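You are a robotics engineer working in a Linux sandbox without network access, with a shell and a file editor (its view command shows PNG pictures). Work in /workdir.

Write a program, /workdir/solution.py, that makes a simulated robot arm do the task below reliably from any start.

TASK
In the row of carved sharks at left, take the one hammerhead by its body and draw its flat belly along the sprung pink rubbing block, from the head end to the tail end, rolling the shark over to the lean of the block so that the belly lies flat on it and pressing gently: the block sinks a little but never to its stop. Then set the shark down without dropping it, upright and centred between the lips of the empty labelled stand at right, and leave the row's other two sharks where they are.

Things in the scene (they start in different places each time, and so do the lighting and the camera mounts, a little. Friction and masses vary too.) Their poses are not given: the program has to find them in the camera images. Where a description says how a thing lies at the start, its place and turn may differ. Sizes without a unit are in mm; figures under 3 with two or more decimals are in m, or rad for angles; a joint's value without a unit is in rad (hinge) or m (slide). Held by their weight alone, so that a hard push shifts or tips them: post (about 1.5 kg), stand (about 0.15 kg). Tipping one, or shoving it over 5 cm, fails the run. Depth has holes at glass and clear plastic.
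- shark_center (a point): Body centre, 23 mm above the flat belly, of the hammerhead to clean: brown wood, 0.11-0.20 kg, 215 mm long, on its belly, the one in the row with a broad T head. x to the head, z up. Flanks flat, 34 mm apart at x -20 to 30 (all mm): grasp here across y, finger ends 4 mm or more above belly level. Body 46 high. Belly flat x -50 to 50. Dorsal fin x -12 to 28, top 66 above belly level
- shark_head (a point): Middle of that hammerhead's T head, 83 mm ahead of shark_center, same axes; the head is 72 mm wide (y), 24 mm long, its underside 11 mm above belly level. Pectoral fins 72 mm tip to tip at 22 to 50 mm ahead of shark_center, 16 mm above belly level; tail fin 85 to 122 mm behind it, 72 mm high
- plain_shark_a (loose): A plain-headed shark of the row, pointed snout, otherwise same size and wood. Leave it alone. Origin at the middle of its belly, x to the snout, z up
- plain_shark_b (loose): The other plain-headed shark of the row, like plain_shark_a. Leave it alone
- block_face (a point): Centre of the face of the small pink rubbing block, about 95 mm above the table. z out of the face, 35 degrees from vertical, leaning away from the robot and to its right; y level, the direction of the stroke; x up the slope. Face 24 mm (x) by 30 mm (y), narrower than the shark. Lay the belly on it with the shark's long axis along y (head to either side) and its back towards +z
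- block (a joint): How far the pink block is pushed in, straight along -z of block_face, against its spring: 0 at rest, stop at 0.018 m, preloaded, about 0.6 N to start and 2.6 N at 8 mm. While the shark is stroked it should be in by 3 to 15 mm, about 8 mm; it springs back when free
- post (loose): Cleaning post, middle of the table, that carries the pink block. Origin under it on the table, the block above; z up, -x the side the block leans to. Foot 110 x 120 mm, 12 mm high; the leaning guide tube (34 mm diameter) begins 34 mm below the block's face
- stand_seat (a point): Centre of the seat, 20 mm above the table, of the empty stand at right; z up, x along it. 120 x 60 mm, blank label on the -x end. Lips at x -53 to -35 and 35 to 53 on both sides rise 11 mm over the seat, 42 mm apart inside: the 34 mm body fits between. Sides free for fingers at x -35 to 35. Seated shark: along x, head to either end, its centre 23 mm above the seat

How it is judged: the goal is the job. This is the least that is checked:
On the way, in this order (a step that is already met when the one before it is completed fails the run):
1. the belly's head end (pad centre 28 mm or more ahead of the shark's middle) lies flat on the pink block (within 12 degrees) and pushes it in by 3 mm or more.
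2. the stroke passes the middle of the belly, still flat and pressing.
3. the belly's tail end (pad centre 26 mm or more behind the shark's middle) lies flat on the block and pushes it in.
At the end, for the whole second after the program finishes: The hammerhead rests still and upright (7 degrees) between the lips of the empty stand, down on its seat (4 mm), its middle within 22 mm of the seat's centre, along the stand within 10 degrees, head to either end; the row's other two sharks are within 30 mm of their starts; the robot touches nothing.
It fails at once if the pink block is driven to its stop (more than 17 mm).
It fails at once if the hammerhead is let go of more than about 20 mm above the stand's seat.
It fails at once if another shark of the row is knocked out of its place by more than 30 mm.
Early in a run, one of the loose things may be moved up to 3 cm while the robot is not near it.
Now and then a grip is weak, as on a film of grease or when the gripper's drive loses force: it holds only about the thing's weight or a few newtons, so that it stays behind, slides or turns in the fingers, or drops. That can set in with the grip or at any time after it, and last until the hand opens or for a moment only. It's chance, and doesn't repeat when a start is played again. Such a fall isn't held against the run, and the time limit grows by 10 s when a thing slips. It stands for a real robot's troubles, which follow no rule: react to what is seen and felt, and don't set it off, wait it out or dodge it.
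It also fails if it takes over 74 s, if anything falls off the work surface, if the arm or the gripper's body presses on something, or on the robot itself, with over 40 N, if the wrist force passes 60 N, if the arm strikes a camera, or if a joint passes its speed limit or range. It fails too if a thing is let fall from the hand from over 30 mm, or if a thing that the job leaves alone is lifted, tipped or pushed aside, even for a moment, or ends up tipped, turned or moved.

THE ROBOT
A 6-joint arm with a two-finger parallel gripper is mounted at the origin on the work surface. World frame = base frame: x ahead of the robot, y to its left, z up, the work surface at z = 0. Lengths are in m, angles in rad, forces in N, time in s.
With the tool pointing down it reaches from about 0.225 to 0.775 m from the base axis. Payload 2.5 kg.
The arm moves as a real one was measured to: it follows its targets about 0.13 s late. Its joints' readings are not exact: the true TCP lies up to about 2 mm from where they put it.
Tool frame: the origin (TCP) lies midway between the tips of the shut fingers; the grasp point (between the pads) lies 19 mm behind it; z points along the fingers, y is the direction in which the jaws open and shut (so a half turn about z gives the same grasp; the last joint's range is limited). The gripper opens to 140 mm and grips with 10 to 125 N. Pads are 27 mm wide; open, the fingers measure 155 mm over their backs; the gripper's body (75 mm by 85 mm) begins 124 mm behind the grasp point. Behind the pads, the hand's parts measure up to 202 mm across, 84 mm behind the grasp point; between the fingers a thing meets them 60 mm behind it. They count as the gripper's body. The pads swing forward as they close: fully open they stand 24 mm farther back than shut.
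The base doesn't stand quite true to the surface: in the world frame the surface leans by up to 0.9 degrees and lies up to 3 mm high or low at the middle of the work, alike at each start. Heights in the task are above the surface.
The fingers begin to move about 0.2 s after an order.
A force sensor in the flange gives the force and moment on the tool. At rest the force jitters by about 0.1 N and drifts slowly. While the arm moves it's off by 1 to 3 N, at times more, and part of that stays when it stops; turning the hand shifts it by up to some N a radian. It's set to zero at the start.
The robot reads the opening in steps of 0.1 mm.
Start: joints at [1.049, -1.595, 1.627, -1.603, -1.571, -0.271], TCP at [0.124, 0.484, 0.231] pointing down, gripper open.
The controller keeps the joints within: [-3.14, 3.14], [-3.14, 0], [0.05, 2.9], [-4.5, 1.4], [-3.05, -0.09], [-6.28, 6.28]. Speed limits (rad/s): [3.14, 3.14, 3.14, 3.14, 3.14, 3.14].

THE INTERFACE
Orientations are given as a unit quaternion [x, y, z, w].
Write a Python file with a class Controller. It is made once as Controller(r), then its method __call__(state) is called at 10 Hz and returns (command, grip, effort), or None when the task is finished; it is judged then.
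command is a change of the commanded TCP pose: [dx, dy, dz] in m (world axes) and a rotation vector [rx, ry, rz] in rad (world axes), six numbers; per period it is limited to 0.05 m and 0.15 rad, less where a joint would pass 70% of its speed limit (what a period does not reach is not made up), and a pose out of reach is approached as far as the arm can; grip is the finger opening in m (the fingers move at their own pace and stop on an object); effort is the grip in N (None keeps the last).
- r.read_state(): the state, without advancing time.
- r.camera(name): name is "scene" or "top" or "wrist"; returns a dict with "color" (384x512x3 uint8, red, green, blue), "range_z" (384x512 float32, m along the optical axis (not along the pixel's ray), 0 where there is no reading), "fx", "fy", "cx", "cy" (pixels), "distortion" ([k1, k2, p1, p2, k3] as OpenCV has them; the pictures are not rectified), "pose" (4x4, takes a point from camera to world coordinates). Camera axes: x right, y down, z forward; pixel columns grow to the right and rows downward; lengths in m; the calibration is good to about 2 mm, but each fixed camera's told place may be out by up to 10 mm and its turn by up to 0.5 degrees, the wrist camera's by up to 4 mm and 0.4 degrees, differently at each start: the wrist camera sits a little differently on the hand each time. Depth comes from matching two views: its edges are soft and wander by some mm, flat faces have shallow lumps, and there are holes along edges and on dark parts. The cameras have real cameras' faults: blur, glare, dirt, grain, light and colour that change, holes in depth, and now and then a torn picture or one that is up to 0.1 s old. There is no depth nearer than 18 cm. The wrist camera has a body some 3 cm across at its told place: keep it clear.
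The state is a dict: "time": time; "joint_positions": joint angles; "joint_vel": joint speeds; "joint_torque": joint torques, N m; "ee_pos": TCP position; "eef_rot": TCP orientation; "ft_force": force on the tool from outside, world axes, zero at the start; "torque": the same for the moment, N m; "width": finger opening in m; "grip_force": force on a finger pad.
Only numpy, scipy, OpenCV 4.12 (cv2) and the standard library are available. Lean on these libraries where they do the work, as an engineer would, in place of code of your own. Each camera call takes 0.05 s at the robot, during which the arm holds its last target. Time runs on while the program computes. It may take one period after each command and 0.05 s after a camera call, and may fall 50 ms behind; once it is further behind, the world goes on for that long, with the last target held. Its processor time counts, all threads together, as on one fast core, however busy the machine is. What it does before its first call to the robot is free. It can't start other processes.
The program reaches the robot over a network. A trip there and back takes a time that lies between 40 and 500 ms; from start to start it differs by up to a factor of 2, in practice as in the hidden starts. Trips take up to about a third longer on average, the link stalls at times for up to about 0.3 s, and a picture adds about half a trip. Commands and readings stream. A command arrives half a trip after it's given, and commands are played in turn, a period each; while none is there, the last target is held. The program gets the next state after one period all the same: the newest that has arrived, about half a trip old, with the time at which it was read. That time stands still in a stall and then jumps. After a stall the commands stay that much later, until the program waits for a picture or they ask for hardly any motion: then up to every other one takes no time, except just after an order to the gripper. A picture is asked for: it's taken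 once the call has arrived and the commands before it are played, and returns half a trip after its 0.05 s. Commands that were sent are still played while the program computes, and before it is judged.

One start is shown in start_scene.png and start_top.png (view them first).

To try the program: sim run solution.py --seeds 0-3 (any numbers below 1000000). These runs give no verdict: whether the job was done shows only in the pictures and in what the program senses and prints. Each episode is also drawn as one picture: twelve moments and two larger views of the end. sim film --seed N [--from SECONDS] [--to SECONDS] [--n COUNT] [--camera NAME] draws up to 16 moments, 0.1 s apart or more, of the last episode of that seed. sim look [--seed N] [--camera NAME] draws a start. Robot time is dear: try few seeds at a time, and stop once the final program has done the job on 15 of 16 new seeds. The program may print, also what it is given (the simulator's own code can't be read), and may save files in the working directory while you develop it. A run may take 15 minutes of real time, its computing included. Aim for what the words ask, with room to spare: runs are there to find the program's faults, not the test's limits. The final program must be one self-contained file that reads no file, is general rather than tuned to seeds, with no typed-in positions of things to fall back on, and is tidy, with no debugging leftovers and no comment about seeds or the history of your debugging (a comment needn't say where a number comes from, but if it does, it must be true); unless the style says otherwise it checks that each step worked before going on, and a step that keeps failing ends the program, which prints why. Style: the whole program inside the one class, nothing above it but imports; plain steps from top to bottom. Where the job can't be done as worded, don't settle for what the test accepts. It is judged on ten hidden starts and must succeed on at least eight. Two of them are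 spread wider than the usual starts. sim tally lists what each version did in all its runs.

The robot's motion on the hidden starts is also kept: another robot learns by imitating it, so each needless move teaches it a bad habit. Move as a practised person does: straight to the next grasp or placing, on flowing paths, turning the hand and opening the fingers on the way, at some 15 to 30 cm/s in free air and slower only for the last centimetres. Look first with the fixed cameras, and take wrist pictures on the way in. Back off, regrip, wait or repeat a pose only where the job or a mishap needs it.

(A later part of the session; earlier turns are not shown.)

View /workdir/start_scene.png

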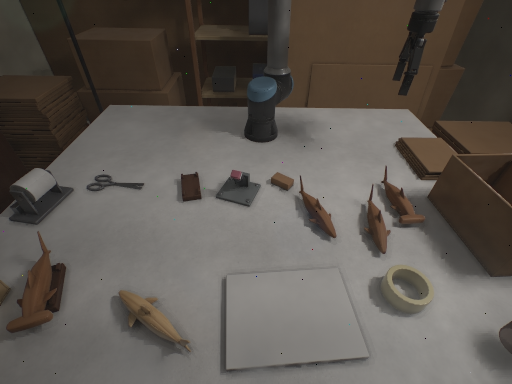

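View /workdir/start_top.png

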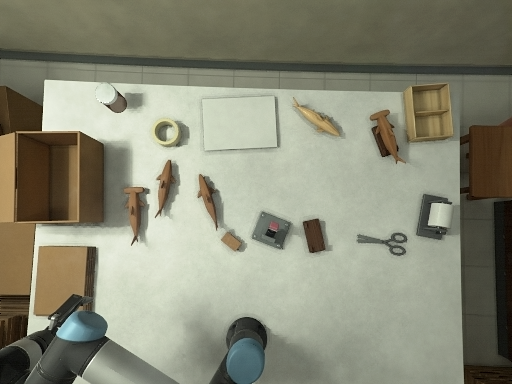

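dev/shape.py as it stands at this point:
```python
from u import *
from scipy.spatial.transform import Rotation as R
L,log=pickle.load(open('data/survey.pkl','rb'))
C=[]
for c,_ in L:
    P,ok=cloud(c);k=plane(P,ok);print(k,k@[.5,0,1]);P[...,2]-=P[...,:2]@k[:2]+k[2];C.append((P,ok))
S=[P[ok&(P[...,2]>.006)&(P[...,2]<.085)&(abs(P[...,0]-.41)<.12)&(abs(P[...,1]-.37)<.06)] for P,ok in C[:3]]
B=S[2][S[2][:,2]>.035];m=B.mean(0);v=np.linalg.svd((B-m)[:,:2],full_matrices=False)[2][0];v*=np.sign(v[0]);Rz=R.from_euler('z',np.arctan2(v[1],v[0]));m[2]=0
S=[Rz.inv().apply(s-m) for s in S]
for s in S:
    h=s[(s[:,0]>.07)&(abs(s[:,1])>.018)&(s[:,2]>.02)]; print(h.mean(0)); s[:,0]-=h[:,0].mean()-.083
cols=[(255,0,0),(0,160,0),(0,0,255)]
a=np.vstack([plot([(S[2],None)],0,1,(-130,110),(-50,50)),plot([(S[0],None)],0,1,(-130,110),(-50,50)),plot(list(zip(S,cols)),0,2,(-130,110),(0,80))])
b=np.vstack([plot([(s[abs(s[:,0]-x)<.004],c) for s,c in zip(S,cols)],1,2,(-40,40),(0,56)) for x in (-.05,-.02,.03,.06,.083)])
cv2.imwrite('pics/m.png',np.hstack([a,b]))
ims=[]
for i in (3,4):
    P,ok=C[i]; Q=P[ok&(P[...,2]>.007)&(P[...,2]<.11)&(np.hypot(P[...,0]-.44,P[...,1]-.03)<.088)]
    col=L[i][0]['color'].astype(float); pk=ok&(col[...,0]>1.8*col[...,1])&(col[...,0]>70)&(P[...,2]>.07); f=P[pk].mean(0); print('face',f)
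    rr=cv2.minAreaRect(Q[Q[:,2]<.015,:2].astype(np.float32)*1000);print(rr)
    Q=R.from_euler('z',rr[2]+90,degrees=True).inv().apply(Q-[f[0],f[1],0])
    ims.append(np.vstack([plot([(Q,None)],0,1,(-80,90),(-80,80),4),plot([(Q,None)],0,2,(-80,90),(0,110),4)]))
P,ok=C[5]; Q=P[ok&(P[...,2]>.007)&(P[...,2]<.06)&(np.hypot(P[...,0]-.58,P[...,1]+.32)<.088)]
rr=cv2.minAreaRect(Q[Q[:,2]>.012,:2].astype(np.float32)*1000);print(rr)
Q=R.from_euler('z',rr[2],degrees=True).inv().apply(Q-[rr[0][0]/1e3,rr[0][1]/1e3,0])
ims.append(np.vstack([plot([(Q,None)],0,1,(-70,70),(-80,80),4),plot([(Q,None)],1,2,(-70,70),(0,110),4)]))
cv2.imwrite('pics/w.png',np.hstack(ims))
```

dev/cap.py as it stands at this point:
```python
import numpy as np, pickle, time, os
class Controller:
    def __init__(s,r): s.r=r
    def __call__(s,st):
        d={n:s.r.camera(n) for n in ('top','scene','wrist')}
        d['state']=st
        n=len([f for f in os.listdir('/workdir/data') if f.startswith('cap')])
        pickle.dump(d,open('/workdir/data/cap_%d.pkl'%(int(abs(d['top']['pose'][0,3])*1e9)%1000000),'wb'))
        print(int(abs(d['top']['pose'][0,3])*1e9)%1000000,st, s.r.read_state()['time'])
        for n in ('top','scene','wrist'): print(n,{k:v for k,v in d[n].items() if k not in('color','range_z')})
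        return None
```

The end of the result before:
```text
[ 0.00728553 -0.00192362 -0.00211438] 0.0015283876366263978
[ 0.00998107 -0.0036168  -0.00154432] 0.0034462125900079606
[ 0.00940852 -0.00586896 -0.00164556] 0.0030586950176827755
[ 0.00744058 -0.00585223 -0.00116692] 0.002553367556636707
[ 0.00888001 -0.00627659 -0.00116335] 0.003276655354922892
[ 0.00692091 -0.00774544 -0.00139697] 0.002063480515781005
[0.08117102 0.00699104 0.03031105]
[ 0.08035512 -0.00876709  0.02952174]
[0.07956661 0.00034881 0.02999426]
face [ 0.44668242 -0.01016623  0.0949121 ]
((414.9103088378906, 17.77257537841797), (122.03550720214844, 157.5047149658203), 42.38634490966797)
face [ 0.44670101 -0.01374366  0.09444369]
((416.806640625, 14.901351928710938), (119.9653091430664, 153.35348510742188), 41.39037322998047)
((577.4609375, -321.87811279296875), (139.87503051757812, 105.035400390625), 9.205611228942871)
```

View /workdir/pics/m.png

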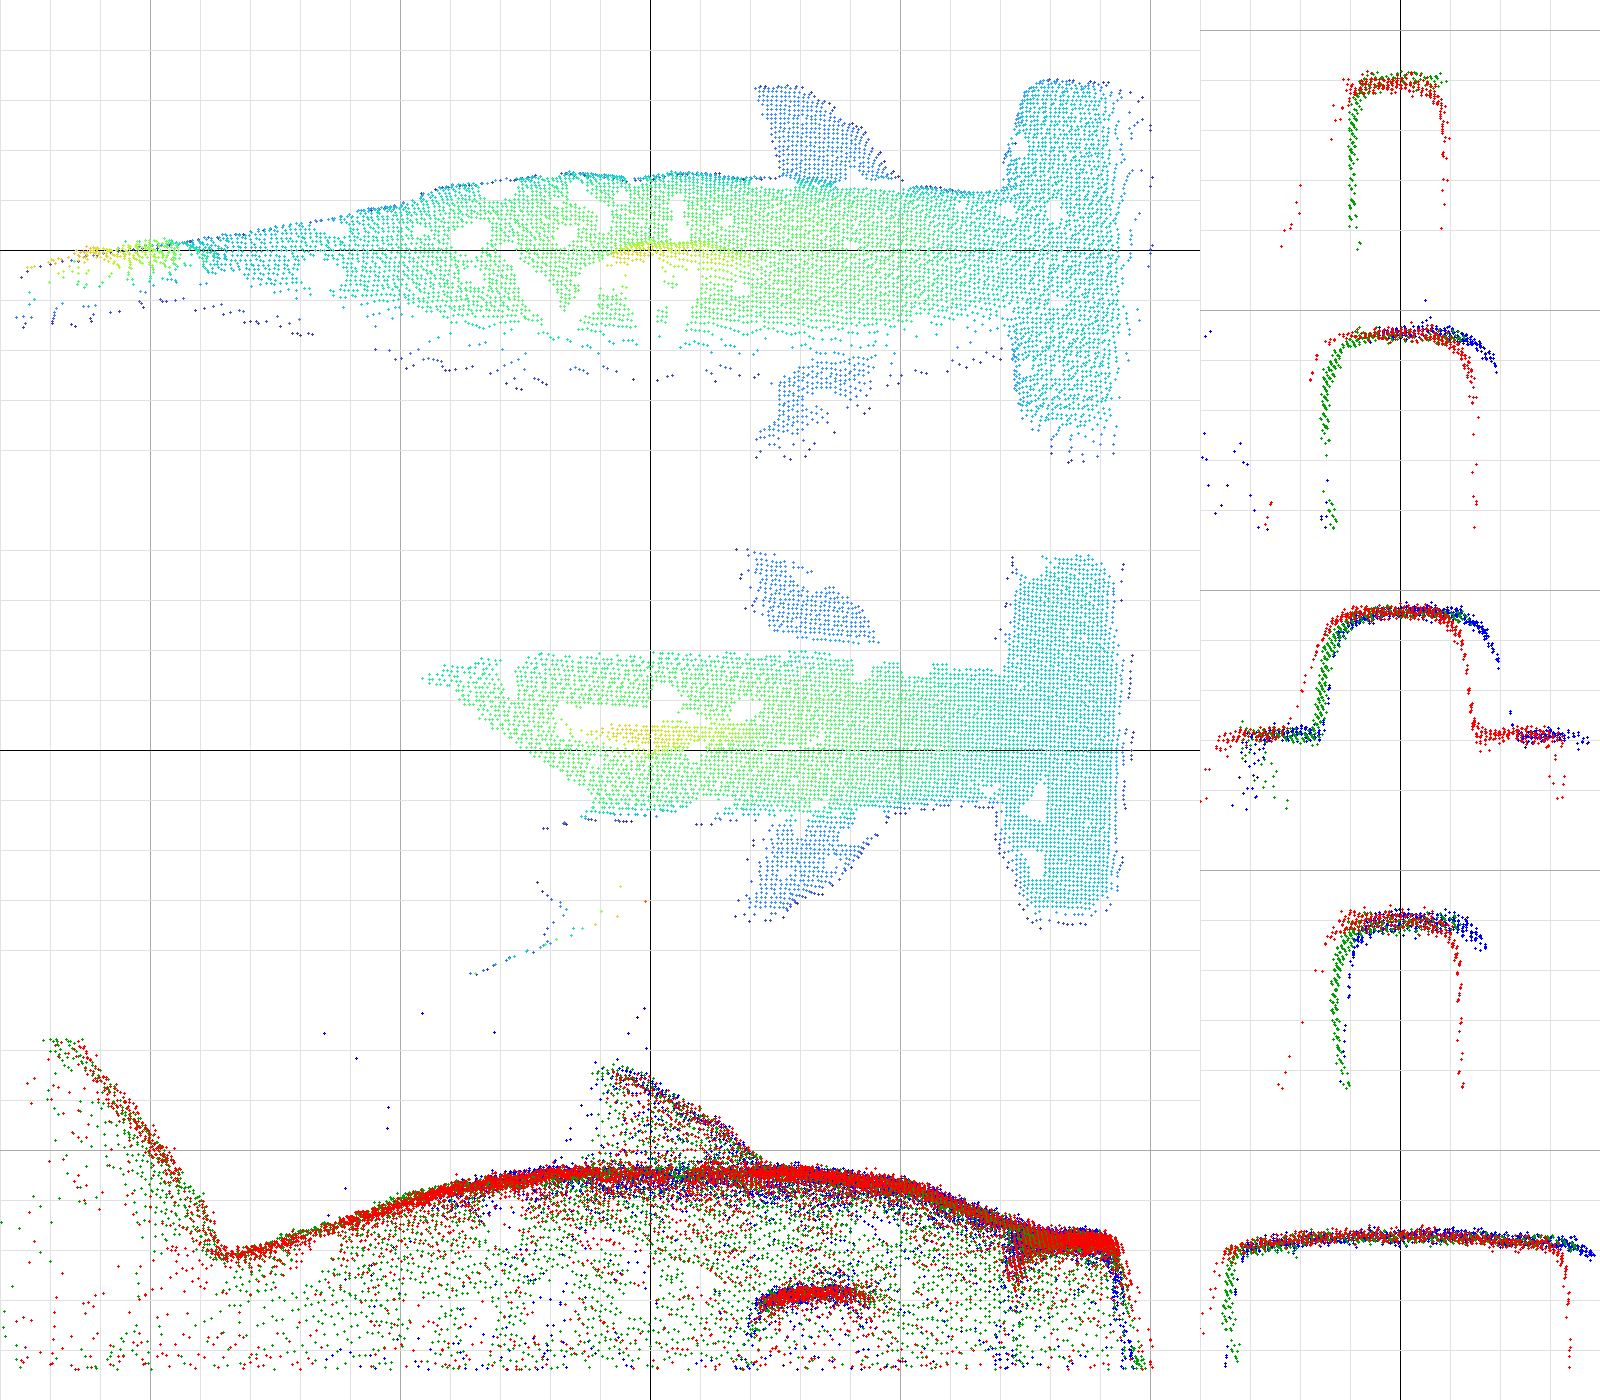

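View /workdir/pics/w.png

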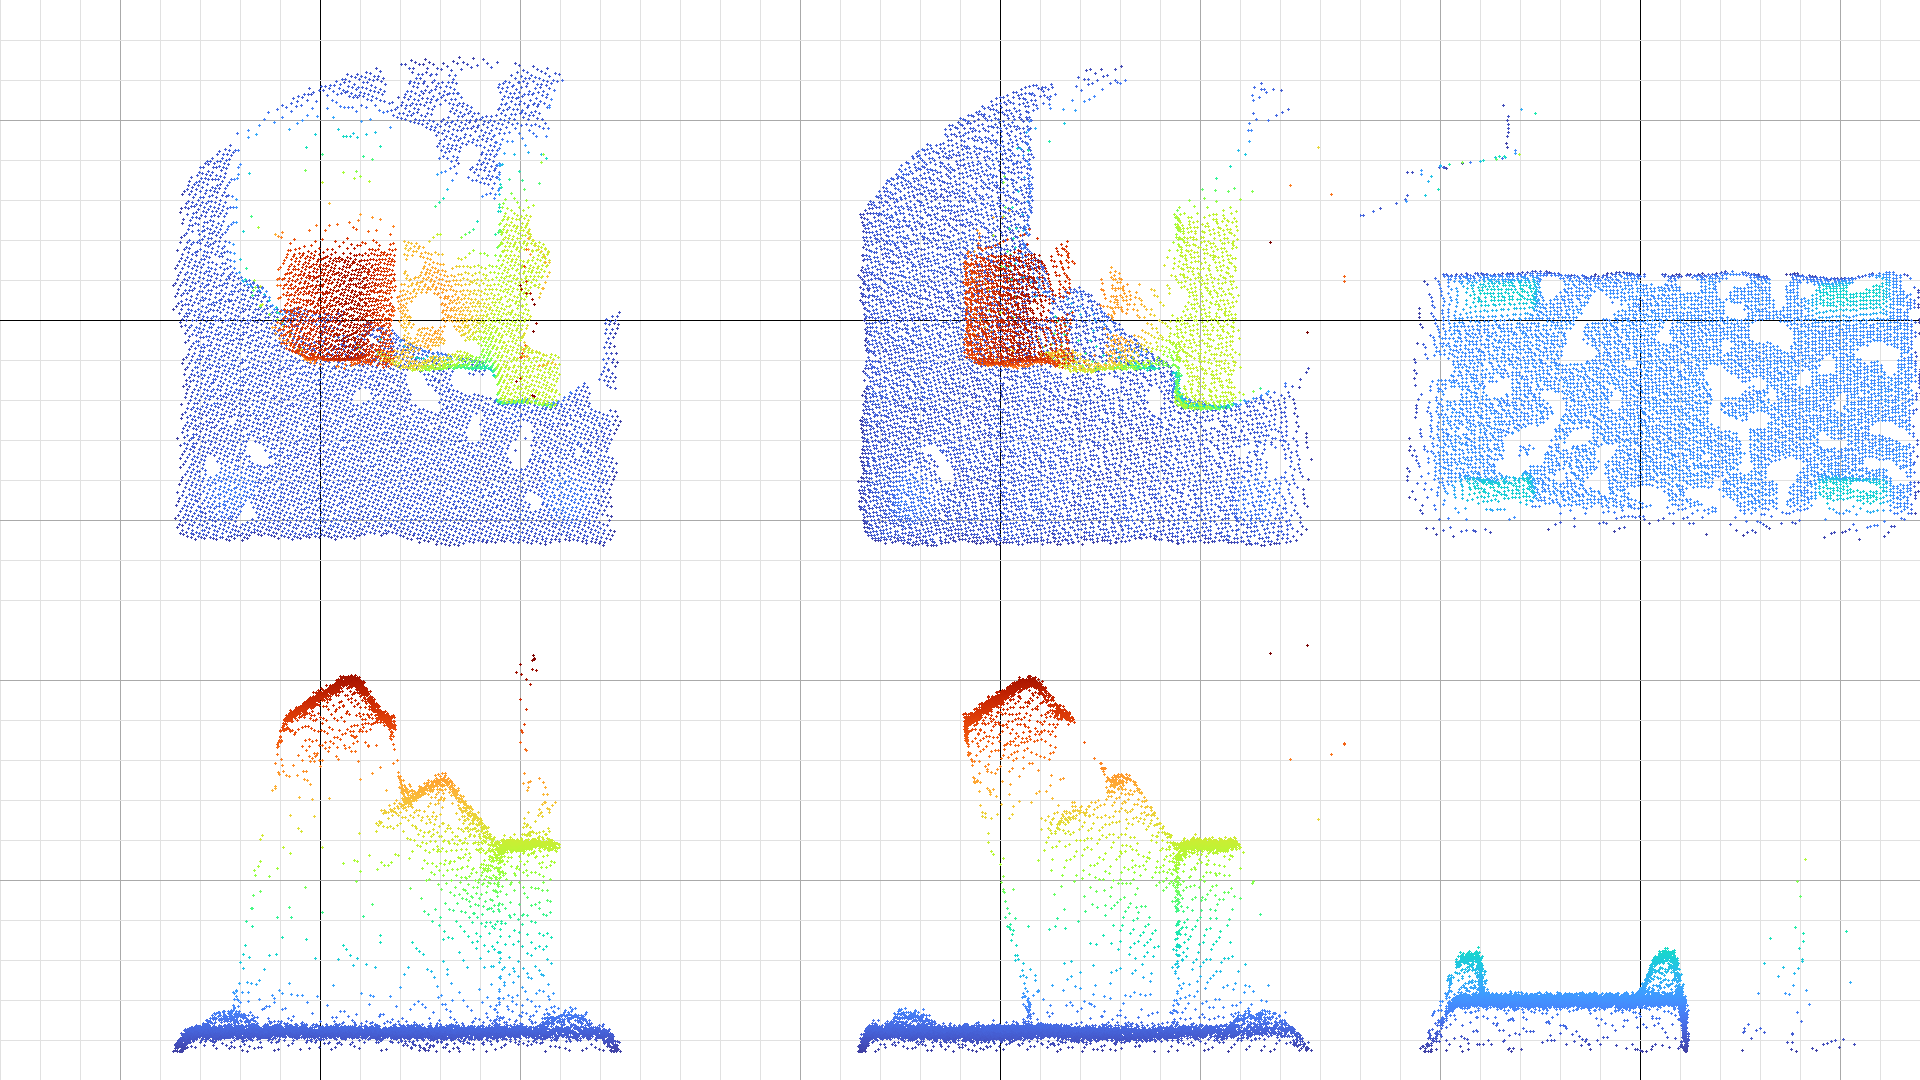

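```bash
cd /workdir; cat > solution.py <<'E'
from types import SimpleNamespace

import cv2
import numpy as np
from scipy import ndimage
from scipy.spatial.transform import Rotation


class Controller:
    """Takes the hammerhead, strokes its belly along the pink block and seats it on the stand.

    Poses are 4x4 matrices. A shark's frame lies at the middle of its belly. Things are found by
    fitting solid models to depth pictures. The held shark and its target are measured in the
    same wrist picture, so that the error of the camera's mount cancels.
    """

    PERIOD = 0.1
    FAST, NEAR, SLOW = 0.27, 0.13, 0.04     # m/s: in free air, near things, into contact
    TURN = 1.1                              # rad/s
    BLEND = 0.5                             # s over which one leg of a path flows into the next
    EFFORT = 50.0                           # N of grip
    BUMP = 18.0                             # N at the wrist that count as running into something
    BODY = 0.034                            # width of the shark
    GRASP = (0.004, 0.0, 0.010)             # TCP in the shark's frame
    CLEAR = 0.125                           # height that clears the sharks and the post
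    LEAN = np.radians(35)
    PRESS = 0.008
    STROKE = 0.040                          # reach of the stroke to either side of the middle
    TRIES = 4

    class Mishap(Exception):
        """A step did not work."""

    def __init__(self, r):
        self.r = r
        self.face_on_post = self.pose((0, 0, 0.095), pitch=-self.LEAN)
        self.shark_model = self.model(self.shark_shape, (-125, -38, 0), (97, 38, 74))
        self.post_model = self.model(self.post_shape, (-36, -61, 0), (76, 61, 104))
        self.block_model = self.model(self.block_shape, (-13, -16, -17), (13, 16, 1))
        self.stand_model = self.model(self.stand_shape, (-61, -31, 0), (61, 31, 32))
        self.rays = {}
        self.holding = False
        self.stroked = False
        self.steps = self.job()

    def __call__(self, state):
        self.state = state
        command = next(self.steps, None)
        return None if command is None else (command, self.grip, self.EFFORT)

    # ------------------------------------------------------------------ the job

    def job(self):
        self.hand = self.measured_hand()
        self.grip = self.state["width"]
        prepare = self.survey
        for _ in range(self.TRIES):
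            try:
                yield from prepare()
                prepare = self.recover
                yield from self.pick_up()
                if not self.stroked:
                    yield from self.stroke()
                yield from self.set_down()
                yield from self.check_result()
                print("Done: the hammerhead is stroked and on its stand.")
                return
            except self.Mishap as mishap:
                print(f"{self.state['time']:.1f} s: {mishap}")
        print(f"Giving up: {self.TRIES} tries failed for the reasons above.")

    def survey(self):
        """Finds the post, the stand and the row's hammerhead with the fixed cameras."""
        yield from self.hold(1)
        views = [self.picture(name) for name in ("top", "scene")]
        self.post = self.find_anywhere(views, self.post_model, "post")
        middle = self.post[1, 3]
        self.stand = self.find_anywhere(views, self.stand_model, "empty stand", y_max=middle)
        self.shark = self.find_anywhere(views, self.shark_model, "hammerhead", y_min=middle)

    def pick_up(self):
        """Looks at the hammerhead on the way in, and grips its flanks."""
        self.grip = 0.058
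        yield from self.move((self.level(self.shark) @ self.pose((-0.035, 0, 0.115), roll=np.pi), self.FAST))
        view, self.shark = yield from self.find_near(self.shark_model, self.shark, "hammerhead")
        grasp = self.shark @ self.pose(self.GRASP, roll=np.pi)
        yield from self.move((grasp @ self.pose((0, 0, -0.065)), self.FAST),
                             (grasp @ self.pose((0, 0, -0.015)), self.NEAR),
                             (grasp, 2 * self.SLOW))
        self.grip = 0.0
        yield from self.wait_for(lambda s: s["width"] < self.BODY + 0.003 and s["grip_force"] > 0.5 * self.EFFORT)
        if abs(self.state["width"] - self.BODY) > 0.004:
            raise self.Mishap("the fingers did not close on the shark's flanks")
        self.in_hand = np.linalg.inv(grasp) @ self.shark
        self.holding = True

    def lift_off(self):
        """The leg that takes the gripped shark up from where it lay."""
        return self.raised(self.hand, self.CLEAR), self.FAST

    def stroke(self):
        """Rolls the shark to the block's lean and draws its belly along it, head end first."""
        def hand_for(along, aside, above):
            """The hand pose that puts the block's face at (along, -aside, -above) from the belly."""
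            belly = face @ self.pose(yaw=-np.pi / 2) @ self.pose((-along, aside, above))
            return belly @ np.linalg.inv(self.in_hand)

        face = self.post @ self.face_on_post
        yield from self.move(self.lift_off(), (hand_for(self.STROKE, 0.068, 0.050), self.FAST))
        view, self.post = yield from self.find_near(self.post_model, self.post, "post")
        if self.slipped(view):
            return
        face = self.find_face(view)
        yield from self.move((hand_for(self.STROKE, 0, 0.022), self.NEAR),
                             (hand_for(self.STROKE, 0, -self.PRESS), self.SLOW),
                             (hand_for(-self.STROKE, 0, -self.PRESS), self.SLOW),
                             (hand_for(-self.STROKE, 0, 0.005), self.SLOW),
                             (hand_for(-self.STROKE, 0.015, 0.050), self.NEAR),
                             (self.stand_lookout(), self.FAST))
        self.stroked = True

    def stand_lookout(self):
        """The hand pose, short of the stand, from which it is seen beside the held shark."""
        if self.stand[:2, 0] @ self.stand[:2, 3] < 0:
            self.stand = self.stand @ self.pose(yaw=np.pi)
        return self.stand @ self.pose((-0.015, 0.070, self.CLEAR + 0.015), roll=np.pi)

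    def set_down(self):
        """Lowers the shark between the stand's lips, lets go and draws the hand back."""
        def hand_for(above):
            return self.stand @ self.pose((0, 0, above)) @ np.linalg.inv(self.in_hand)

        yield from self.move(self.lift_off(), (self.stand_lookout(), self.FAST))
        view, self.stand = yield from self.find_near(self.stand_model, self.stand, "empty stand")
        if self.slipped(view):
            self.stroked = False
        yield from self.move((hand_for(0.080), self.FAST), (hand_for(0.018), self.NEAR), (hand_for(0.0), 0.6 * self.SLOW))
        yield from self.hold(1)
        self.holding = False
        self.shark = self.stand
        self.grip = 0.058
        yield from self.wait_for(lambda s: s["width"] > self.BODY + 0.006)
        yield from self.move((self.raised(self.hand, 0.08), self.NEAR),
                             (self.level(self.shark) @ self.pose((-0.035, 0, 0.115), roll=np.pi), self.FAST))

    def check_result(self):
        view, self.shark = yield from self.find_near(self.shark_model, self.shark, "hammerhead", lift=0.020)
        seated = np.linalg.inv(self.stand) @ self.shark
        if np.any(np.abs(seated[:3, 3]) > (0.015, 0.007, 0.004)) or self.angle(seated) > np.radians(6):
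            raise self.Mishap("the shark is not down between the stand's lips")
        if not self.stroked:
            raise self.Mishap("the shark slipped in the fingers: it needs a fresh grip and a stroke")

    def recover(self):
        yield from self.hold(1)
        raise self.Mishap("no recovery")

    # ------------------------------------------------------------------ moving

    def move(self, *legs):
        """Runs through the legs, each (pose, speed), on one path with rounded corners."""
        poses = np.array([self.hand] + [pose for pose, _ in legs])
        shifts = np.diff(poses[:, :3, 3], axis=0)
        attitudes = Rotation.from_matrix(poses[:, :3, :3])
        turns = (attitudes[1:] * attitudes[:-1].inv()).as_rotvec()
        spans = np.maximum(np.linalg.norm(shifts, axis=1) / [speed for _, speed in legs],
                           np.linalg.norm(turns, axis=1) / self.TURN) + 1e-9
        if spans.sum() < 0.01:
            return
        starts = np.cumsum(spans) - spans
        delays = np.linspace(0, self.BLEND, 25)[:, None]
        for tick in range(1, int(np.ceil((spans.sum() + self.BLEND) / self.PERIOD)) + 1):
            done = np.clip((tick * self.PERIOD - delays - starts) / spans, 0, 1).mean(axis=0)
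            target = poses[0].copy()
            target[:3, 3] += done @ shifts
            for turn in Rotation.from_rotvec(done[:, None] * turns).as_matrix():
                target[:3, :3] = turn @ target[:3, :3]
            turn = Rotation.from_matrix(target[:3, :3] @ self.hand[:3, :3].T).as_rotvec()
            shift = target[:3, 3] - self.hand[:3, 3]
            self.hand = target
            yield np.r_[shift, turn]
            self.feel()

    def feel(self):
        if self.holding and self.state["width"] < self.BODY - 0.008:
            self.holding = False
            raise self.Mishap("the shark slipped out of the fingers")
        if np.linalg.norm(self.state["ft_force"]) > self.BUMP:
            raise self.Mishap("the hand ran into something")

    def hold(self, periods):
        for _ in range(periods):
            yield np.zeros(6)

    def wait_for(self, condition):
        for _ in range(20):
            yield from self.hold(1)
            if condition(self.state):
                return True
        return False

    def measured_hand(self):
        hand = self.pose(self.state["ee_pos"])
        hand[:3, :3] = Rotation.from_quat(self.state["eef_rot"]).as_matrix()
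        return hand

    # ------------------------------------------------------------------ seeing

    def picture(self, name):
        """A depth picture as world points, with their heights over the table seen in it."""
        shot = self.r.camera(name)
        depth = shot["range_z"]
        matrix = np.array([[shot["fx"], 0, shot["cx"]], [0, shot["fy"], shot["cy"]], [0, 0, 1]])
        distortion, camera = np.asarray(shot["distortion"], float), np.asarray(shot["pose"])
        if name not in self.rays:
            pixels = np.indices(depth.shape, np.float32)[::-1].reshape(2, -1).T
            flat = cv2.undistortPoints(pixels[:, None].copy(), matrix, distortion)
            self.rays[name] = np.dstack([flat.reshape(*depth.shape, 2), np.ones(depth.shape)])
        valid = depth > 0
        points = self.apply(camera, self.rays[name][valid] * depth[valid][:, None])
        low = points[::11]
        low = low[(np.abs(low[:, 2]) < 0.04) & (low[:, 0] > 0.15) & (np.hypot(low[:, 0], low[:, 1]) < 0.85)]
        if len(low) < 200:
            raise self.Mishap(f"the {name} camera does not see the table")
        terms = np.c_[low[:, :2], np.ones(len(low))]
        table = np.array([0, 0, np.percentile(low[:, 2], 40)])
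        for band in (0.010, 0.007, 0.005, 0.005, 0.004):
            on = np.abs(terms @ table - low[:, 2]) < band
            table = np.linalg.lstsq(terms[on], low[on, 2], rcond=None)[0]
        heights = points[:, 2] - points[:, :2] @ table[:2] - table[2]
        return SimpleNamespace(name=name, depth=depth, matrix=matrix, distortion=distortion, camera=camera,
                               points=points, heights=heights, table=table,
                               noise=0.0012 if name == "wrist" else 0.003)

    def find_anywhere(self, views, model, what, y_min=-0.7, y_max=0.7):
        """The pose of a thing anywhere in reach, from the view that shows it best."""
        yaws = np.radians(np.arange(0, 360, 8))
        found = [self.search(view, model, (0.2, y_min), (0.8, y_max), yaws) for view in views]
        score, pose = max(found, key=lambda entry: entry[0])
        if score < 0.5:
            raise self.Mishap(f"the fixed cameras do not show the {what}")
        return pose

    def find_near(self, model, guess, what, lift=0.0):
        """A wrist picture, and the exact pose in it of a thing that lies near the guess."""
        yaws = self.yaw(guess) + np.radians(np.arange(-30, 31, 6))
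        for _ in range(3):
            yield from self.hold(2)
            view = self.picture("wrist")
            score, pose = self.search(view, model, guess[:2, 3] - 0.06, guess[:2, 3] + 0.06, yaws, lift)
            pose = self.fit(view, model, pose, free=[0, 1, 2, 5])
            if score > 0.5 and self.agreement(view, model, pose) > 0.8:
                return view, pose
        raise self.Mishap(f"the wrist camera does not show the {what}")

    def find_face(self, view):
        """The block's face, measured on the block itself."""
        return self.fit(view, self.block_model, self.post @ self.face_on_post, free=[0, 1, 2])

    def slipped(self, view):
        """Measures the shark in the hand anew and tells whether it has moved there."""
        before = self.hand @ self.in_hand
        now = self.fit(view, self.shark_model, before, free=[0, 1, 2, 4])
        change = np.linalg.inv(before) @ now
        moved = self.angle(change) > np.radians(3) or np.hypot(change[0, 3], change[2, 3]) > 0.004
        if not moved:
            now = self.fit(view, self.shark_model, before, free=[0, 1, 2])
        self.in_hand = np.linalg.inv(self.hand) @ now
        return moved

    def search(self, view, model, low, high, yaws, lift=0.0):
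        """Slides the model's relief over the table's between two corners; the best (score, pose)."""
        cell = 0.005
        half = int(model.radius / cell) + 4
        corner = np.asarray(low) - half * cell
        size = np.ceil((np.asarray(high) - low) / cell).astype(int) + 2 * half + 1
        cells = np.rint((view.points[:, :2] - corner) / cell).astype(int)
        keep = np.all((cells >= 0) & (cells < size), axis=1) & (view.heights < 0.108)
        index = np.ravel_multi_index(cells[keep].T, size)
        count = np.bincount(index, minlength=size.prod()).reshape(size)
        total = np.bincount(index, np.maximum(view.heights[keep] - lift, 0), size.prod()).reshape(size)
        relief, seen = np.float32(total / np.maximum(count, 1)), np.float32(count > 0)

        shape = np.zeros((2 * half + 1,) * 2, np.float32)
        spots = np.rint(model.top[:, :2] / cell).astype(int) + half
        np.add.at(shape, tuple(spots.T), model.top[:, 2] * (0.001 / cell) ** 2)
        best = (-np.inf, None, None)
        for yaw in yaws:
            turned = cv2.warpAffine(shape, cv2.getRotationMatrix2D((half, half), np.degrees(yaw), 1), shape.shape)
            window = cv2.dilate(np.float32(turned > 0.002), np.ones((5, 5)))
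            # Comparing the roots of heights lets low parts, such as the T head, count as well.
            shared = cv2.matchTemplate(np.sqrt(relief), np.sqrt(turned), cv2.TM_CCORR)
            actual = cv2.matchTemplate(relief, window, cv2.TM_CCORR)
            wanted = cv2.matchTemplate(seen, turned, cv2.TM_CCORR)
            scores = (2 * shared - actual) / (0.85 * wanted + 0.15 * turned.sum())
            spot = np.unravel_index(scores.argmax(), scores.shape)
            if scores[spot] > best[0]:
                best = (scores[spot], low + cell * np.array(spot), yaw)
        score, (x, y), yaw = best
        ground = self.pose((x, y, view.table @ (x, y, 1) + lift), roll=view.table[1], pitch=-view.table[0])
        return score, ground @ self.pose(yaw=yaw)

    def fit(self, view, model, pose, free):
        """Refines a pose along its free axes (0-2 shifts, 3-5 turns).

        Each sight line has to end on the model's surface or, at the soft edges of the depth
        picture, to graze it: either way its least signed distance from the model is zero.
        """
        local = self.apply(np.linalg.inv(pose), view.points)
        near = np.all((local > model.low) & (local < model.high), axis=1) & (view.heights > 0.005)
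        points = view.points[near][self.distance(model, local[near]) < 0.015]
        if len(points) < 30:
            return pose
        points = points[::1 + len(points) // 1500]
        back = view.camera[:3, 3] - points
        back /= np.linalg.norm(back, axis=1, keepdims=True)
        lines = points[:, None] + back[:, None] * np.linspace(0, 0.024, 9)[:, None]
        for scale in view.noise * np.array([8, 6, 4, 3, 2, 2, 1, 1, 1, 1, 1, 1]):
            local = self.apply(np.linalg.inv(pose), lines)
            gaps = self.distance(model, local)
            nearest, gap = local[np.arange(len(local)), gaps.argmin(axis=1)], gaps.min(axis=1)
            probes = 0.001 * np.eye(3)
            normal = (self.distance(model, nearest[:, None] + probes)
                      - self.distance(model, nearest[:, None] - probes)) / 0.002
            jacobian = np.c_[normal, np.cross(nearest, normal)][:, free]
            weight = 1 / (1 + (gap / (2 * scale)) ** 2)
            step = np.zeros(6)
            step[free] = np.linalg.lstsq(jacobian * weight[:, None], gap * weight, rcond=1e-3)[0]
            pose = pose @ self.pose(step[:3], *step[3:])
        return pose

    def agreement(self, view, model, pose):
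        """The share of the model's unhidden surface at which the picture shows a surface."""
        to_camera = np.linalg.inv(view.camera) @ pose
        points, normals = self.apply(to_camera, model.skin), model.normals @ to_camera[:3, :3].T
        points = points[np.sum(points * normals, axis=1) < -0.5 * np.linalg.norm(points, axis=1)]
        pixels = cv2.projectPoints(points, np.zeros(3), np.zeros(3), view.matrix, view.distortion)[0][:, 0]
        depth = ndimage.map_coordinates(view.depth, pixels.T[::-1], order=0)
        beyond = (depth - points[:, 2])[depth > 0] / (3.5 * view.noise)
        return np.sum(np.abs(beyond) < 1) / max(np.sum(beyond > -1), 0.15 * len(points))

    # ------------------------------------------------------------------ shapes, in mm

    @staticmethod
    def shark_shape(x, y, z):
        stations = (-88, -70, -50, -35, -20, 30, 50, 72, 85)
        top = np.interp(x, stations, (28, 32.5, 39.5, 43.5, 46, 46, 43, 35, 33))
        bottom = np.interp(x, stations, (18, 9, 0, 0, 0, 0, 0, 9, 11))
        side = np.interp(x, stations, (3.5, 7, 11, 14.5, 17, 17, 15, 13, 12))
        y = np.abs(y)
        body = (x > -88) & (x < 85) & ((y / side) ** 3 + np.abs((2 * z - top - bottom) / (top - bottom)) ** 3 < 1)
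        head = ((x - 83) / 12) ** 4 + (y / 36) ** 6 + ((z - 22) / 11) ** 4 < 1
        pectorals = (z > 16) & (z < 21) & (x > 29 - 0.2 * y) & (x < np.interp(y, (15, 30, 37), (50, 37, 21)))
        dorsal = (x > -12) & (z > 40) & (z < np.interp(x, (-8, 28, 30), (66, 46, 0)))
        tail = (z > 20) & (z < 72) & (x < np.interp(z, (28, 72), (-86, -113))) & (x > np.interp(z, (28, 72), (-105, -122)))
        return body | head | pectorals | ((dorsal | tail) & (y < 2.5))

    @staticmethod
    def block_shape(x, y, z):
        return (np.abs(x) < 12) & (np.abs(y) < 15) & (z > -16) & (z < 0)

    def post_shape(self, x, y, z):
        uphill = x * np.cos(self.LEAN) + (z - 95) * np.sin(self.LEAN)
        out = (z - 95) * np.cos(self.LEAN) - x * np.sin(self.LEAN)
        foot = (np.abs(x - 20) < 55) & (np.abs(y) < 60) & (z < 12)
        bracket = (np.abs(x - 52) < 8) & (np.abs(y) < 25) & (z < 59)
        tube = (np.hypot(uphill, y) < 17) & (out < -34) & (out > -80)
        return ((foot | bracket | tube) & (z > 0)) | self.block_shape(uphill, y, out)

    @staticmethod
    def stand_shape(x, y, z):
        x, y = np.abs(x), np.abs(y)
        lips = (x > 35) & (x < 53) & (y > 21) & (z < 31)
        return (x < 60) & (y < 30) & (z > 0) & ((z < 20) | lips)

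    def model(self, shape, low, high):
        """A shape as a 1 mm grid of signed distances, its surface points and its top view, in m."""
        low, high = np.array(low) - 19.5, np.array(high) + 19.5
        solid = shape(*np.meshgrid(*map(np.arange, low, high + 1), indexing="ij", sparse=True))
        field = np.where(solid, 0.5 - ndimage.distance_transform_edt(solid), ndimage.distance_transform_edt(~solid) - 0.5)
        field = ndimage.gaussian_filter(field, 0.7)
        skin = np.argwhere(solid & ~ndimage.binary_erosion(solid))[::7]
        normals = np.stack([slope[tuple(skin.T)] for slope in np.gradient(field)], axis=1)
        normals /= np.linalg.norm(normals, axis=1, keepdims=True) + 1e-9
        covered = solid.any(axis=2)
        top = (np.c_[np.argwhere(covered), solid.shape[2] - 0.5 - solid[..., ::-1].argmax(axis=2)[covered]] + low) / 1000
        return SimpleNamespace(field=field / 1000, low=low / 1000, high=high / 1000, skin=(skin + low) / 1000,
                               normals=normals, top=top, radius=np.hypot(top[:, 0], top[:, 1]).max())

    @staticmethod
    def distance(model, points):
        return ndimage.map_coordinates(model.field, np.moveaxis((points - model.low) * 1000, -1, 0), order=1, mode="nearest")

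    # ------------------------------------------------------------------ poses

    @staticmethod
    def pose(place=(0, 0, 0), roll=0.0, pitch=0.0, yaw=0.0):
        pose = np.eye(4)
        pose[:3, :3] = Rotation.from_euler("xyz", (roll, pitch, yaw)).as_matrix()
        pose[:3, 3] = place
        return pose

    @staticmethod
    def apply(pose, points):
        return points @ pose[:3, :3].T + pose[:3, 3]

    @staticmethod
    def yaw(pose):
        return np.arctan2(pose[1, 0], pose[0, 0])

    @staticmethod
    def angle(pose):
        return Rotation.from_matrix(pose[:3, :3]).magnitude()

    def level(self, pose):
        return self.pose(pose[:3, 3], yaw=self.yaw(pose))

    def raised(self, pose, height):
        return self.pose((0, 0, max(height - pose[2, 3], 0))) @ pose
E
cat > dev/tail.py <<'E'

import pickle, time as _t
_Base=Controller
def _f(p): return np.r_[p[:3,3]*1000,Rotation.from_matrix(p[:3,:3]).as_euler('xyz',degrees=True)].round(1).tolist()
class _R:
    def __init__(s,r,c): s.r=r; s.c=c
    def read_state(s): return s.r.read_state()
    def camera(s,n):
        d=s.r.camera(n); s.c.shots.append((n,d,s.c.hand.copy(),s.c.state['time'],{k:getattr(s.c,k,None) for k in('shark','post','stand','in_hand','holding')})); return d
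class Controller(_Base):
    def __init__(s,r):
        s.shots=[]; s.log=[]; s.fits=[]; super().__init__(_R(r,s))
    def __call__(s,st):
        try: c=super().__call__(st)
        except Exception:
            import traceback; print(traceback.format_exc()); c=None
        s.log.append((st,s.hand.copy(),s.grip,s.holding))
        if c is None or st['time']>72:
            k=int(abs(s.shots[0][1]['pose'][0,3])*1e9)%1000000
            pickle.dump((s.shots,s.log,s.fits),open('/workdir/data/run_%d.pkl'%k,'wb')); print('saved',k)
        return c
    def nm(s,m): return ([k[:-6] for k,v in vars(s).items() if v is m]+['other'])[0]
    def search(s,v,m,*a,**k):
        r=super().search(v,m,*a,**k); print('%.1f'%s.state['time'],'search',s.shots[-1][0] if v.noise<.002 else 'fixed',s.nm(m),'%.2f'%r[0],_f(r[1])); return r
    def fit(s,v,m,p,free):
        r=super().fit(v,m,p,free); s.fits.append((len(s.shots)-1,s.nm(m),r)); print('    fit',s.nm(m),len(free),'d',_f(np.linalg.inv(p)@r),'agree %.2f'%s.agreement(v,m,r)); return r
E
cat > dev/go.sh <<'E'
cd /workdir; cat solution.py dev/tail.py $2 > dev/dbg.py; sim run dev/dbg.py --seeds $1
E
cat > dev/off.py <<'E'
import sys,time; sys.path.insert(0,'dev')
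exec(open('solution.py').read()+open('dev/tail.py').read())
class F:
    def camera(s,n): return s.d
f=F(); c=Controller(f); c.hand=np.eye(4); c.state={'time':0}
def pic(n,d): f.d=d; return c.picture(n)
E
cat > dev/t1.py <<'E'
exec(open('dev/off.py').read())
for k in ('596283','44210'):
    d=pickle.load(open(f'data/cap_{k}.pkl','rb')); t=time.process_time()
    V=[pic(n,d[n]) for n in ('top','scene')]
    P=c.find_anywhere(V,c.post_model,'');S=c.find_anywhere(V,c.stand_model,'',y_max=P[1,3]);H=c.find_anywhere(V,c.shark_model,'',y_min=P[1,3]);print(time.process_time()-t)
L,_=pickle.load(open('data/survey.pkl','rb'))
for (d,_),m,g in zip(L,[c.shark_model]*3+[c.post_model]*2+[c.stand_model],[H,H,H,P,P,S]):
    f.d=d;t=time.process_time()
    try:
        G=c.find_near(m,g,'')
        while 1: next(G)
    except StopIteration as e:
        v,p=e.value; print(_f(p),time.process_time()-t)
        if m is c.post_model: c.post=p; c.find_face(v)
    except c.Mishap: print('fail')
E
OMP_NUM_THREADS=1 python3 dev/t1.py
```

```text
0.0 search fixed post 0.94 [470.0, -20.0, 5.4, 0.1, 0.3, 160.0]
0.0 search fixed post 0.86 [460.0, -25.0, 9.4, -0.0, -0.0, 160.0]
0.0 search fixed stand 0.91 [625.0, -285.0, 6.9, -0.1, -0.3, -16.0]
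0.0 search fixed stand 0.89 [610.0, -285.0, 9.2, -0.0, -0.0, 160.0]
0.0 search fixed shark 0.76 [505.0, 415.0, 4.0, -0.2, -0.2, -8.0]
0.0 search fixed shark 0.77 [490.0, 410.0, 9.7, 0.0, 0.0, -16.0]
0.36117378600000016
0.0 search fixed post 0.92 [450.0, 20.0, 0.7, -0.3, 0.0, 128.0]
0.0 search fixed post 0.84 [460.0, 5.0, -4.3, -0.3, 0.3, 136.0]
0.0 search fixed stand 0.90 [585.0, -325.0, 0.3, 0.1, -0.3, 8.0]
0.0 search fixed stand 0.91 [595.0, -340.0, -3.2, -0.1, -0.4, 8.0]
0.0 search fixed shark 0.80 [505.0, 195.0, 1.5, 0.1, -0.3, 16.0]
0.0 search fixed shark 0.77 [435.0, 360.0, -4.7, -0.1, -0.4, 8.0]
0.33474521899999976
0.0 search wrist shark 0.73 [510.0, 180.0, 1.3, -0.2, -0.4, 16.0]
    fit shark 4 d [0.2, 3.9, 0.2, 0.0, 0.0, 2.0] agree 0.83
[509.1, 183.8, 1.4, -0.2, -0.4, 18.0] 0.10766374300000026
0.0 search wrist shark 0.84 [505.0, 180.0, 2.8, -0.4, -0.5, 16.0]
    fit shark 4 d [5.2, 0.5, 0.3, 0.0, 0.0, 2.4] agree 0.88
[509.9, 181.9, 3.2, -0.4, -0.5, 18.4] 0.07557972800000012
0.0 search wrist shark 0.16 [445.0, 235.0, 1.2, -0.6, -0.2, 40.0]
    fit shark 4 d [0.0, 0.0, -0.0, 0.0, 0.0, 0.0] agree 0.00
0.0 search wrist shark 0.16 [445.0, 235.0, 1.2, -0.6, -0.2, 40.0]
    fit shark 4 d [0.0, 0.0, -0.0, 0.0, 0.0, 0.0] agree 0.00
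0.0 search wrist shark 0.16 [445.0, 235.0, 1.2, -0.6, -0.2, 40.0]
    fit shark 4 d [0.0, 0.0, -0.0, 0.0, 0.0, 0.0] agree 0.00
fail
0.0 search wrist post 0.93 [445.0, -15.0, 2.2, -0.1, 0.5, 134.0]
    fit post 4 d [0.4, 0.6, -0.1, 0.0, 0.0, -2.4] agree 0.94
[444.3, -15.1, 2.1, -0.1, 0.5, 131.6] 0.086708797
    fit block 3 d [-0.5, -0.1, -0.1, -0.0, 0.0, 0.0] agree 0.96
0.0 search wrist post 0.88 [445.0, -15.0, 2.9, -0.1, 0.6, 134.0]
    fit post 4 d [-1.0, 2.0, -0.1, 0.0, 0.0, -2.5] agree 0.98
[444.2, -17.1, 2.9, -0.1, 0.6, 131.5] 0.09214037099999972
    fit block 3 d [-1.3, -0.1, 0.3, 0.0, 0.0, -0.0] agree 0.95
0.0 search wrist stand 0.96 [590.0, -340.0, 5.3, -0.5, -0.3, 8.0]
    fit stand 4 d [-0.8, 0.9, -0.1, 0.0, 0.0, 1.1] agree 0.97
[589.1, -339.2, 5.2, -0.5, -0.3, 9.1] 0.08992505900000003
```

```bash
cd /workdir; python3 - <<'E'
s=open('solution.py').read()
s=s.replace("(-125, -38, 0), (97, 38, 74))","(-125, -38, 0), (97, 38, 74), marks=[(83, 26), (83, -26)])")
s=s.replace("def model(self, shape, low, high):\n        \"\"\"A shape as a 1 mm grid of signed distances, its surface points and its top view, in m.\"\"\"",
"def model(self, shape, low, high, marks=()):\n        \"\"\"A shape as a 1 mm grid of signed distances, its surface points and its top view, in m.\n\n        Marks are spots of the top view that tell it from its look-alikes.\n        \"\"\"")
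s=s.replace("normals=normals, top=top, radius","normals=normals, top=top, marks=np.reshape(marks, (-1, 2)) / 1000,\n                               radius")
s=s.replace("""np.float32(count > 0)
""","""np.float32(count > 0)
        bare = 1 - cv2.blur(np.clip(relief / 0.01 - 1, 0, 1), (3, 3)) / (cv2.blur(seen, (3, 3)) + 0.01)
""")
s=s.replace("""            spot = np.unravel""","""            marks = np.rint(model.marks @ self.pose(yaw=yaw)[:2, :2].T / cell).astype(int) + half
            if len(marks):
                scores -= 0.4 * np.max([bare[i:, j:][:len(scores), :scores.shape[1]] for i, j in marks], axis=0)
            spot = np.unravel""")
open('solution.py','w').write(s)
E
sed -i "/for n in ('top','scene','wrist'): print/d; s/,st, s.r.read_state/, s.r.read_state/" dev/cap.py
sim run dev/cap.py --seeds 2-11 | grep -v -e peaks -e printed | paste - -
cat > dev/t2.py <<'E'
exec(open('dev/off.py').read())
import glob,copy
yaws=np.radians(np.arange(0,360,8))
for k in sorted(glob.glob('data/cap_*')+glob.glob('data/run_*')):
    d=pickle.load(open(k,'rb'))
    if 'run' in k: d={s[0]:s[1] for s in d[0][:2]}
    for n in ('top','scene'):
        v=pic(n,d[n]); o=''
        for m,lo,hi in ((c.post_model,-.7,.7),(c.stand_model,-.7,0.05),(c.shark_model,-.05,.7)):
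            s,p=_Base.search(c,v,m,(.2,lo),(.8,hi),yaws)
            w=copy.copy(v); L=c.apply(np.linalg.inv(p),v.points); w.heights=np.where(np.all((L>m.low)&(L<m.high),1),0,v.heights)
            s2,p2=_Base.search(c,w,m,(.2,lo),(.8,hi),yaws)
            o+=' | %.2f (%.2f) %4.0f %4.0f %4.0f'%(s,s2,*np.array(_f(p))[[0,1,5]])
        print(k[5:].ljust(15),n.ljust(5),o)
E
python3 dev/t2.py; python3 dev/t1.py | tail -22
```

```text
seed 2: ran (2.08 s)	    925776 0.7167
seed 3: ran (2.17 s)	    489248 0.7833
seed 4: ran (2.13 s)	    911208 0.75
seed 5: ran (1.96 s)	    127310 0.6
seed 6: ran (2.0 s)	    495106 0.6417
seed 7: ran (1.94 s)	    917906 0.5917
seed 8: ran (2.03 s)	    989464 0.675
seed 9: ran (1.96 s)	    982143 0.6
seed 10: ran (2.03 s)	    168592 0.6667
seed 11: ran (2.21 s)	    833338 0.825
10 run	
cap_127310.pkl  top    | 0.93 (0.73)  545   40  144 | 0.88 (0.73)  480 -225 -176 | 0.80 (0.50)  480  365   -8
cap_127310.pkl  scene  | 0.85 (0.71)  550   35  144 | 0.92 (0.76)  485 -230 -176 | 0.65 (0.50)  470  360   -0
cap_168592.pkl  top    | 0.92 (0.69)  535   45  136 | 0.91 (0.73)  430 -265   -8 | 0.79 (0.56)  510  380   -8
cap_168592.pkl  scene  | 0.85 (0.72)  535   50  136 | 0.86 (0.76)  430 -255   -8 | 0.73 (0.49)  500  390   -8
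cap_44210.pkl   top    | 0.92 (0.68)  450   20  128 | 0.90 (0.73)  585 -325    8 | 0.71 (0.46)  430  375   16
cap_44210.pkl   scene  | 0.84 (0.70)  460    5  136 | 0.91 (0.75)  595 -340    8 | 0.68 (0.51)  430  355   16
cap_489248.pkl  top    | 0.92 (0.72)  540   25  136 | 0.90 (0.73)  525 -200  -16 | 0.73 (0.61)  515  295   -0
cap_489248.pkl  scene  | 0.84 (0.70)  535   35  136 | 0.90 (0.76)  525 -190  -16 | 0.68 (0.45)  510  300    8
cap_495106.pkl  top    | 0.91 (0.70)  580 -115  136 | 0.89 (0.73)  630 -290  168 | 0.71 (0.59)  525  390    0
cap_495106.pkl  scene  | 0.87 (0.72)  585 -110  136 | 0.91 (0.75)  640 -285  168 | 0.64 (0.41)  525  390    0
cap_596283.pkl  top    | 0.94 (0.71)  470  -20  160 | 0.91 (0.73)  625 -285  -16 | 0.74 (0.62)  505  410   -8
cap_596283.pkl  scene  | 0.86 (0.71)  460  -25  160 | 0.89 (0.75)  610 -285  160 | 0.69 (0.45)  485  415   -8
cap_833338.pkl  top    | 0.92 (0.71)  415 -210  152 | 0.93 (0.75)  455 -330   16 | 0.83 (0.58)  370  245   -8
cap_833338.pkl  scene  | 0.84 (0.70)  425 -215  152 | 0.90 (0.76)  460 -335   16 | 0.70 (0.55)  365  240   -8
cap_911208.pkl  top    | 0.90 (0.70)  535  -20  168 | 0.91 (0.74)  515 -370 -176 | 0.79 (0.48)  570  235   -8
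cap_911208.pkl  scene  | 0.85 (0.70)  535  -20  168 | 0.91 (0.76)  520 -375    8 | 0.80 (0.45)  560  240   -8
cap_917906.pkl  top    | 0.90 (0.72)  600  -90  168 | 0.89 (0.72)  560 -280   -8 | 0.79 (0.55)  525  375   -8
cap_917906.pkl  scene  | 0.86 (0.70)  595  -85  168 | 0.90 (0.76)  555 -270   -8 | 0.72 (0.50)  515  385   -8
cap_925776.pkl  top    | 0.90 (0.70)  580 -160  168 | 0.88 (0.73)  465 -400  176 | 0.72 (0.49)  535  220   -8
cap_925776.pkl  scene  | 0.85 (0.72)  570 -155  168 | 0.88 (0.76)  455 -390   -8 | 0.82 (0.44)  515  225   -8
cap_982143.pkl  top    | 0.92 (0.70)  615  -10  160 | 0.90 (0.73)  420 -220 -176 | 0.78 (0.63)  550  325    8
cap_982143.pkl  scene  | 0.88 (0.70)  600  -15  152 | 0.89 (0.76)  410 -220 -168 | 0.77 (0.48)  525  320    8
cap_989464.pkl  top    | 0.91 (0.71)  485 -135  136 | 0.88 (0.73)  550 -405 -168 | 0.76 (0.53)  530  215    8
cap_989464.pkl  scene  | 0.84 (0.71)  490 -130  128 | 0.90 (0.76)  555 -405   16 | 0.77 (0.58)  525  220    8
0.0 search fixed shark 0.68 [430.0, 355.0, -4.8, -0.1, -0.4, 16.0]
0.6710199070000002
0.0 search wrist shark 0.92 [430.0, 365.0, 0.3, -0.2, -0.4, 10.0]
    fit shark 4 d [2.0, -1.3, 0.0, 0.0, 0.0, 0.2] agree 0.97
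[432.2, 364.1, 0.4, -0.2, -0.4, 10.2] 0.318787747
0.0 search wrist shark 0.86 [435.0, 365.0, 1.5, -0.3, -0.5, 10.0]
    fit shark 4 d [-3.4, -3.0, -0.2, 0.0, 0.0, 0.7] agree 0.96
[432.2, 361.5, 1.3, -0.3, -0.5, 10.7] 0.3825168029999997
0.0 search wrist shark 0.87 [435.0, 355.0, 0.3, -0.4, -0.5, 10.0]
    fit shark 4 d [-1.5, 4.1, 0.1, 0.0, 0.0, 0.3] agree 0.96
[432.8, 358.8, 0.4, -0.4, -0.5, 10.3] 0.36497529100000037
0.0 search wrist post 0.93 [445.0, -15.0, 2.2, -0.1, 0.5, 134.0]
    fit post 4 d [0.4, 0.6, -0.1, 0.0, 0.0, -2.4] agree 0.94
[444.3, -15.1, 2.1, -0.1, 0.5, 131.6] 0.36834563399999976
    fit block 3 d [-0.5, -0.1, -0.1, -0.0, 0.0, 0.0] agree 0.96
0.0 search wrist post 0.88 [445.0, -15.0, 2.9, -0.1, 0.6, 134.0]
    fit post 4 d [-1.0, 2.0, -0.1, 0.0, 0.0, -2.5] agree 0.98
[444.2, -17.1, 2.9, -0.1, 0.6, 131.5] 0.3668923209999999
    fit block 3 d [-1.3, -0.1, 0.3, 0.0, 0.0, -0.0] agree 0.95
0.0 search wrist stand 0.96 [590.0, -340.0, 5.3, -0.5, -0.3, 8.0]
    fit stand 4 d [-0.8, 0.9, -0.1, 0.0, 0.0, 1.1] agree 0.97
[589.1, -339.2, 5.2, -0.5, -0.3, 9.1] 0.3034483519999993
```

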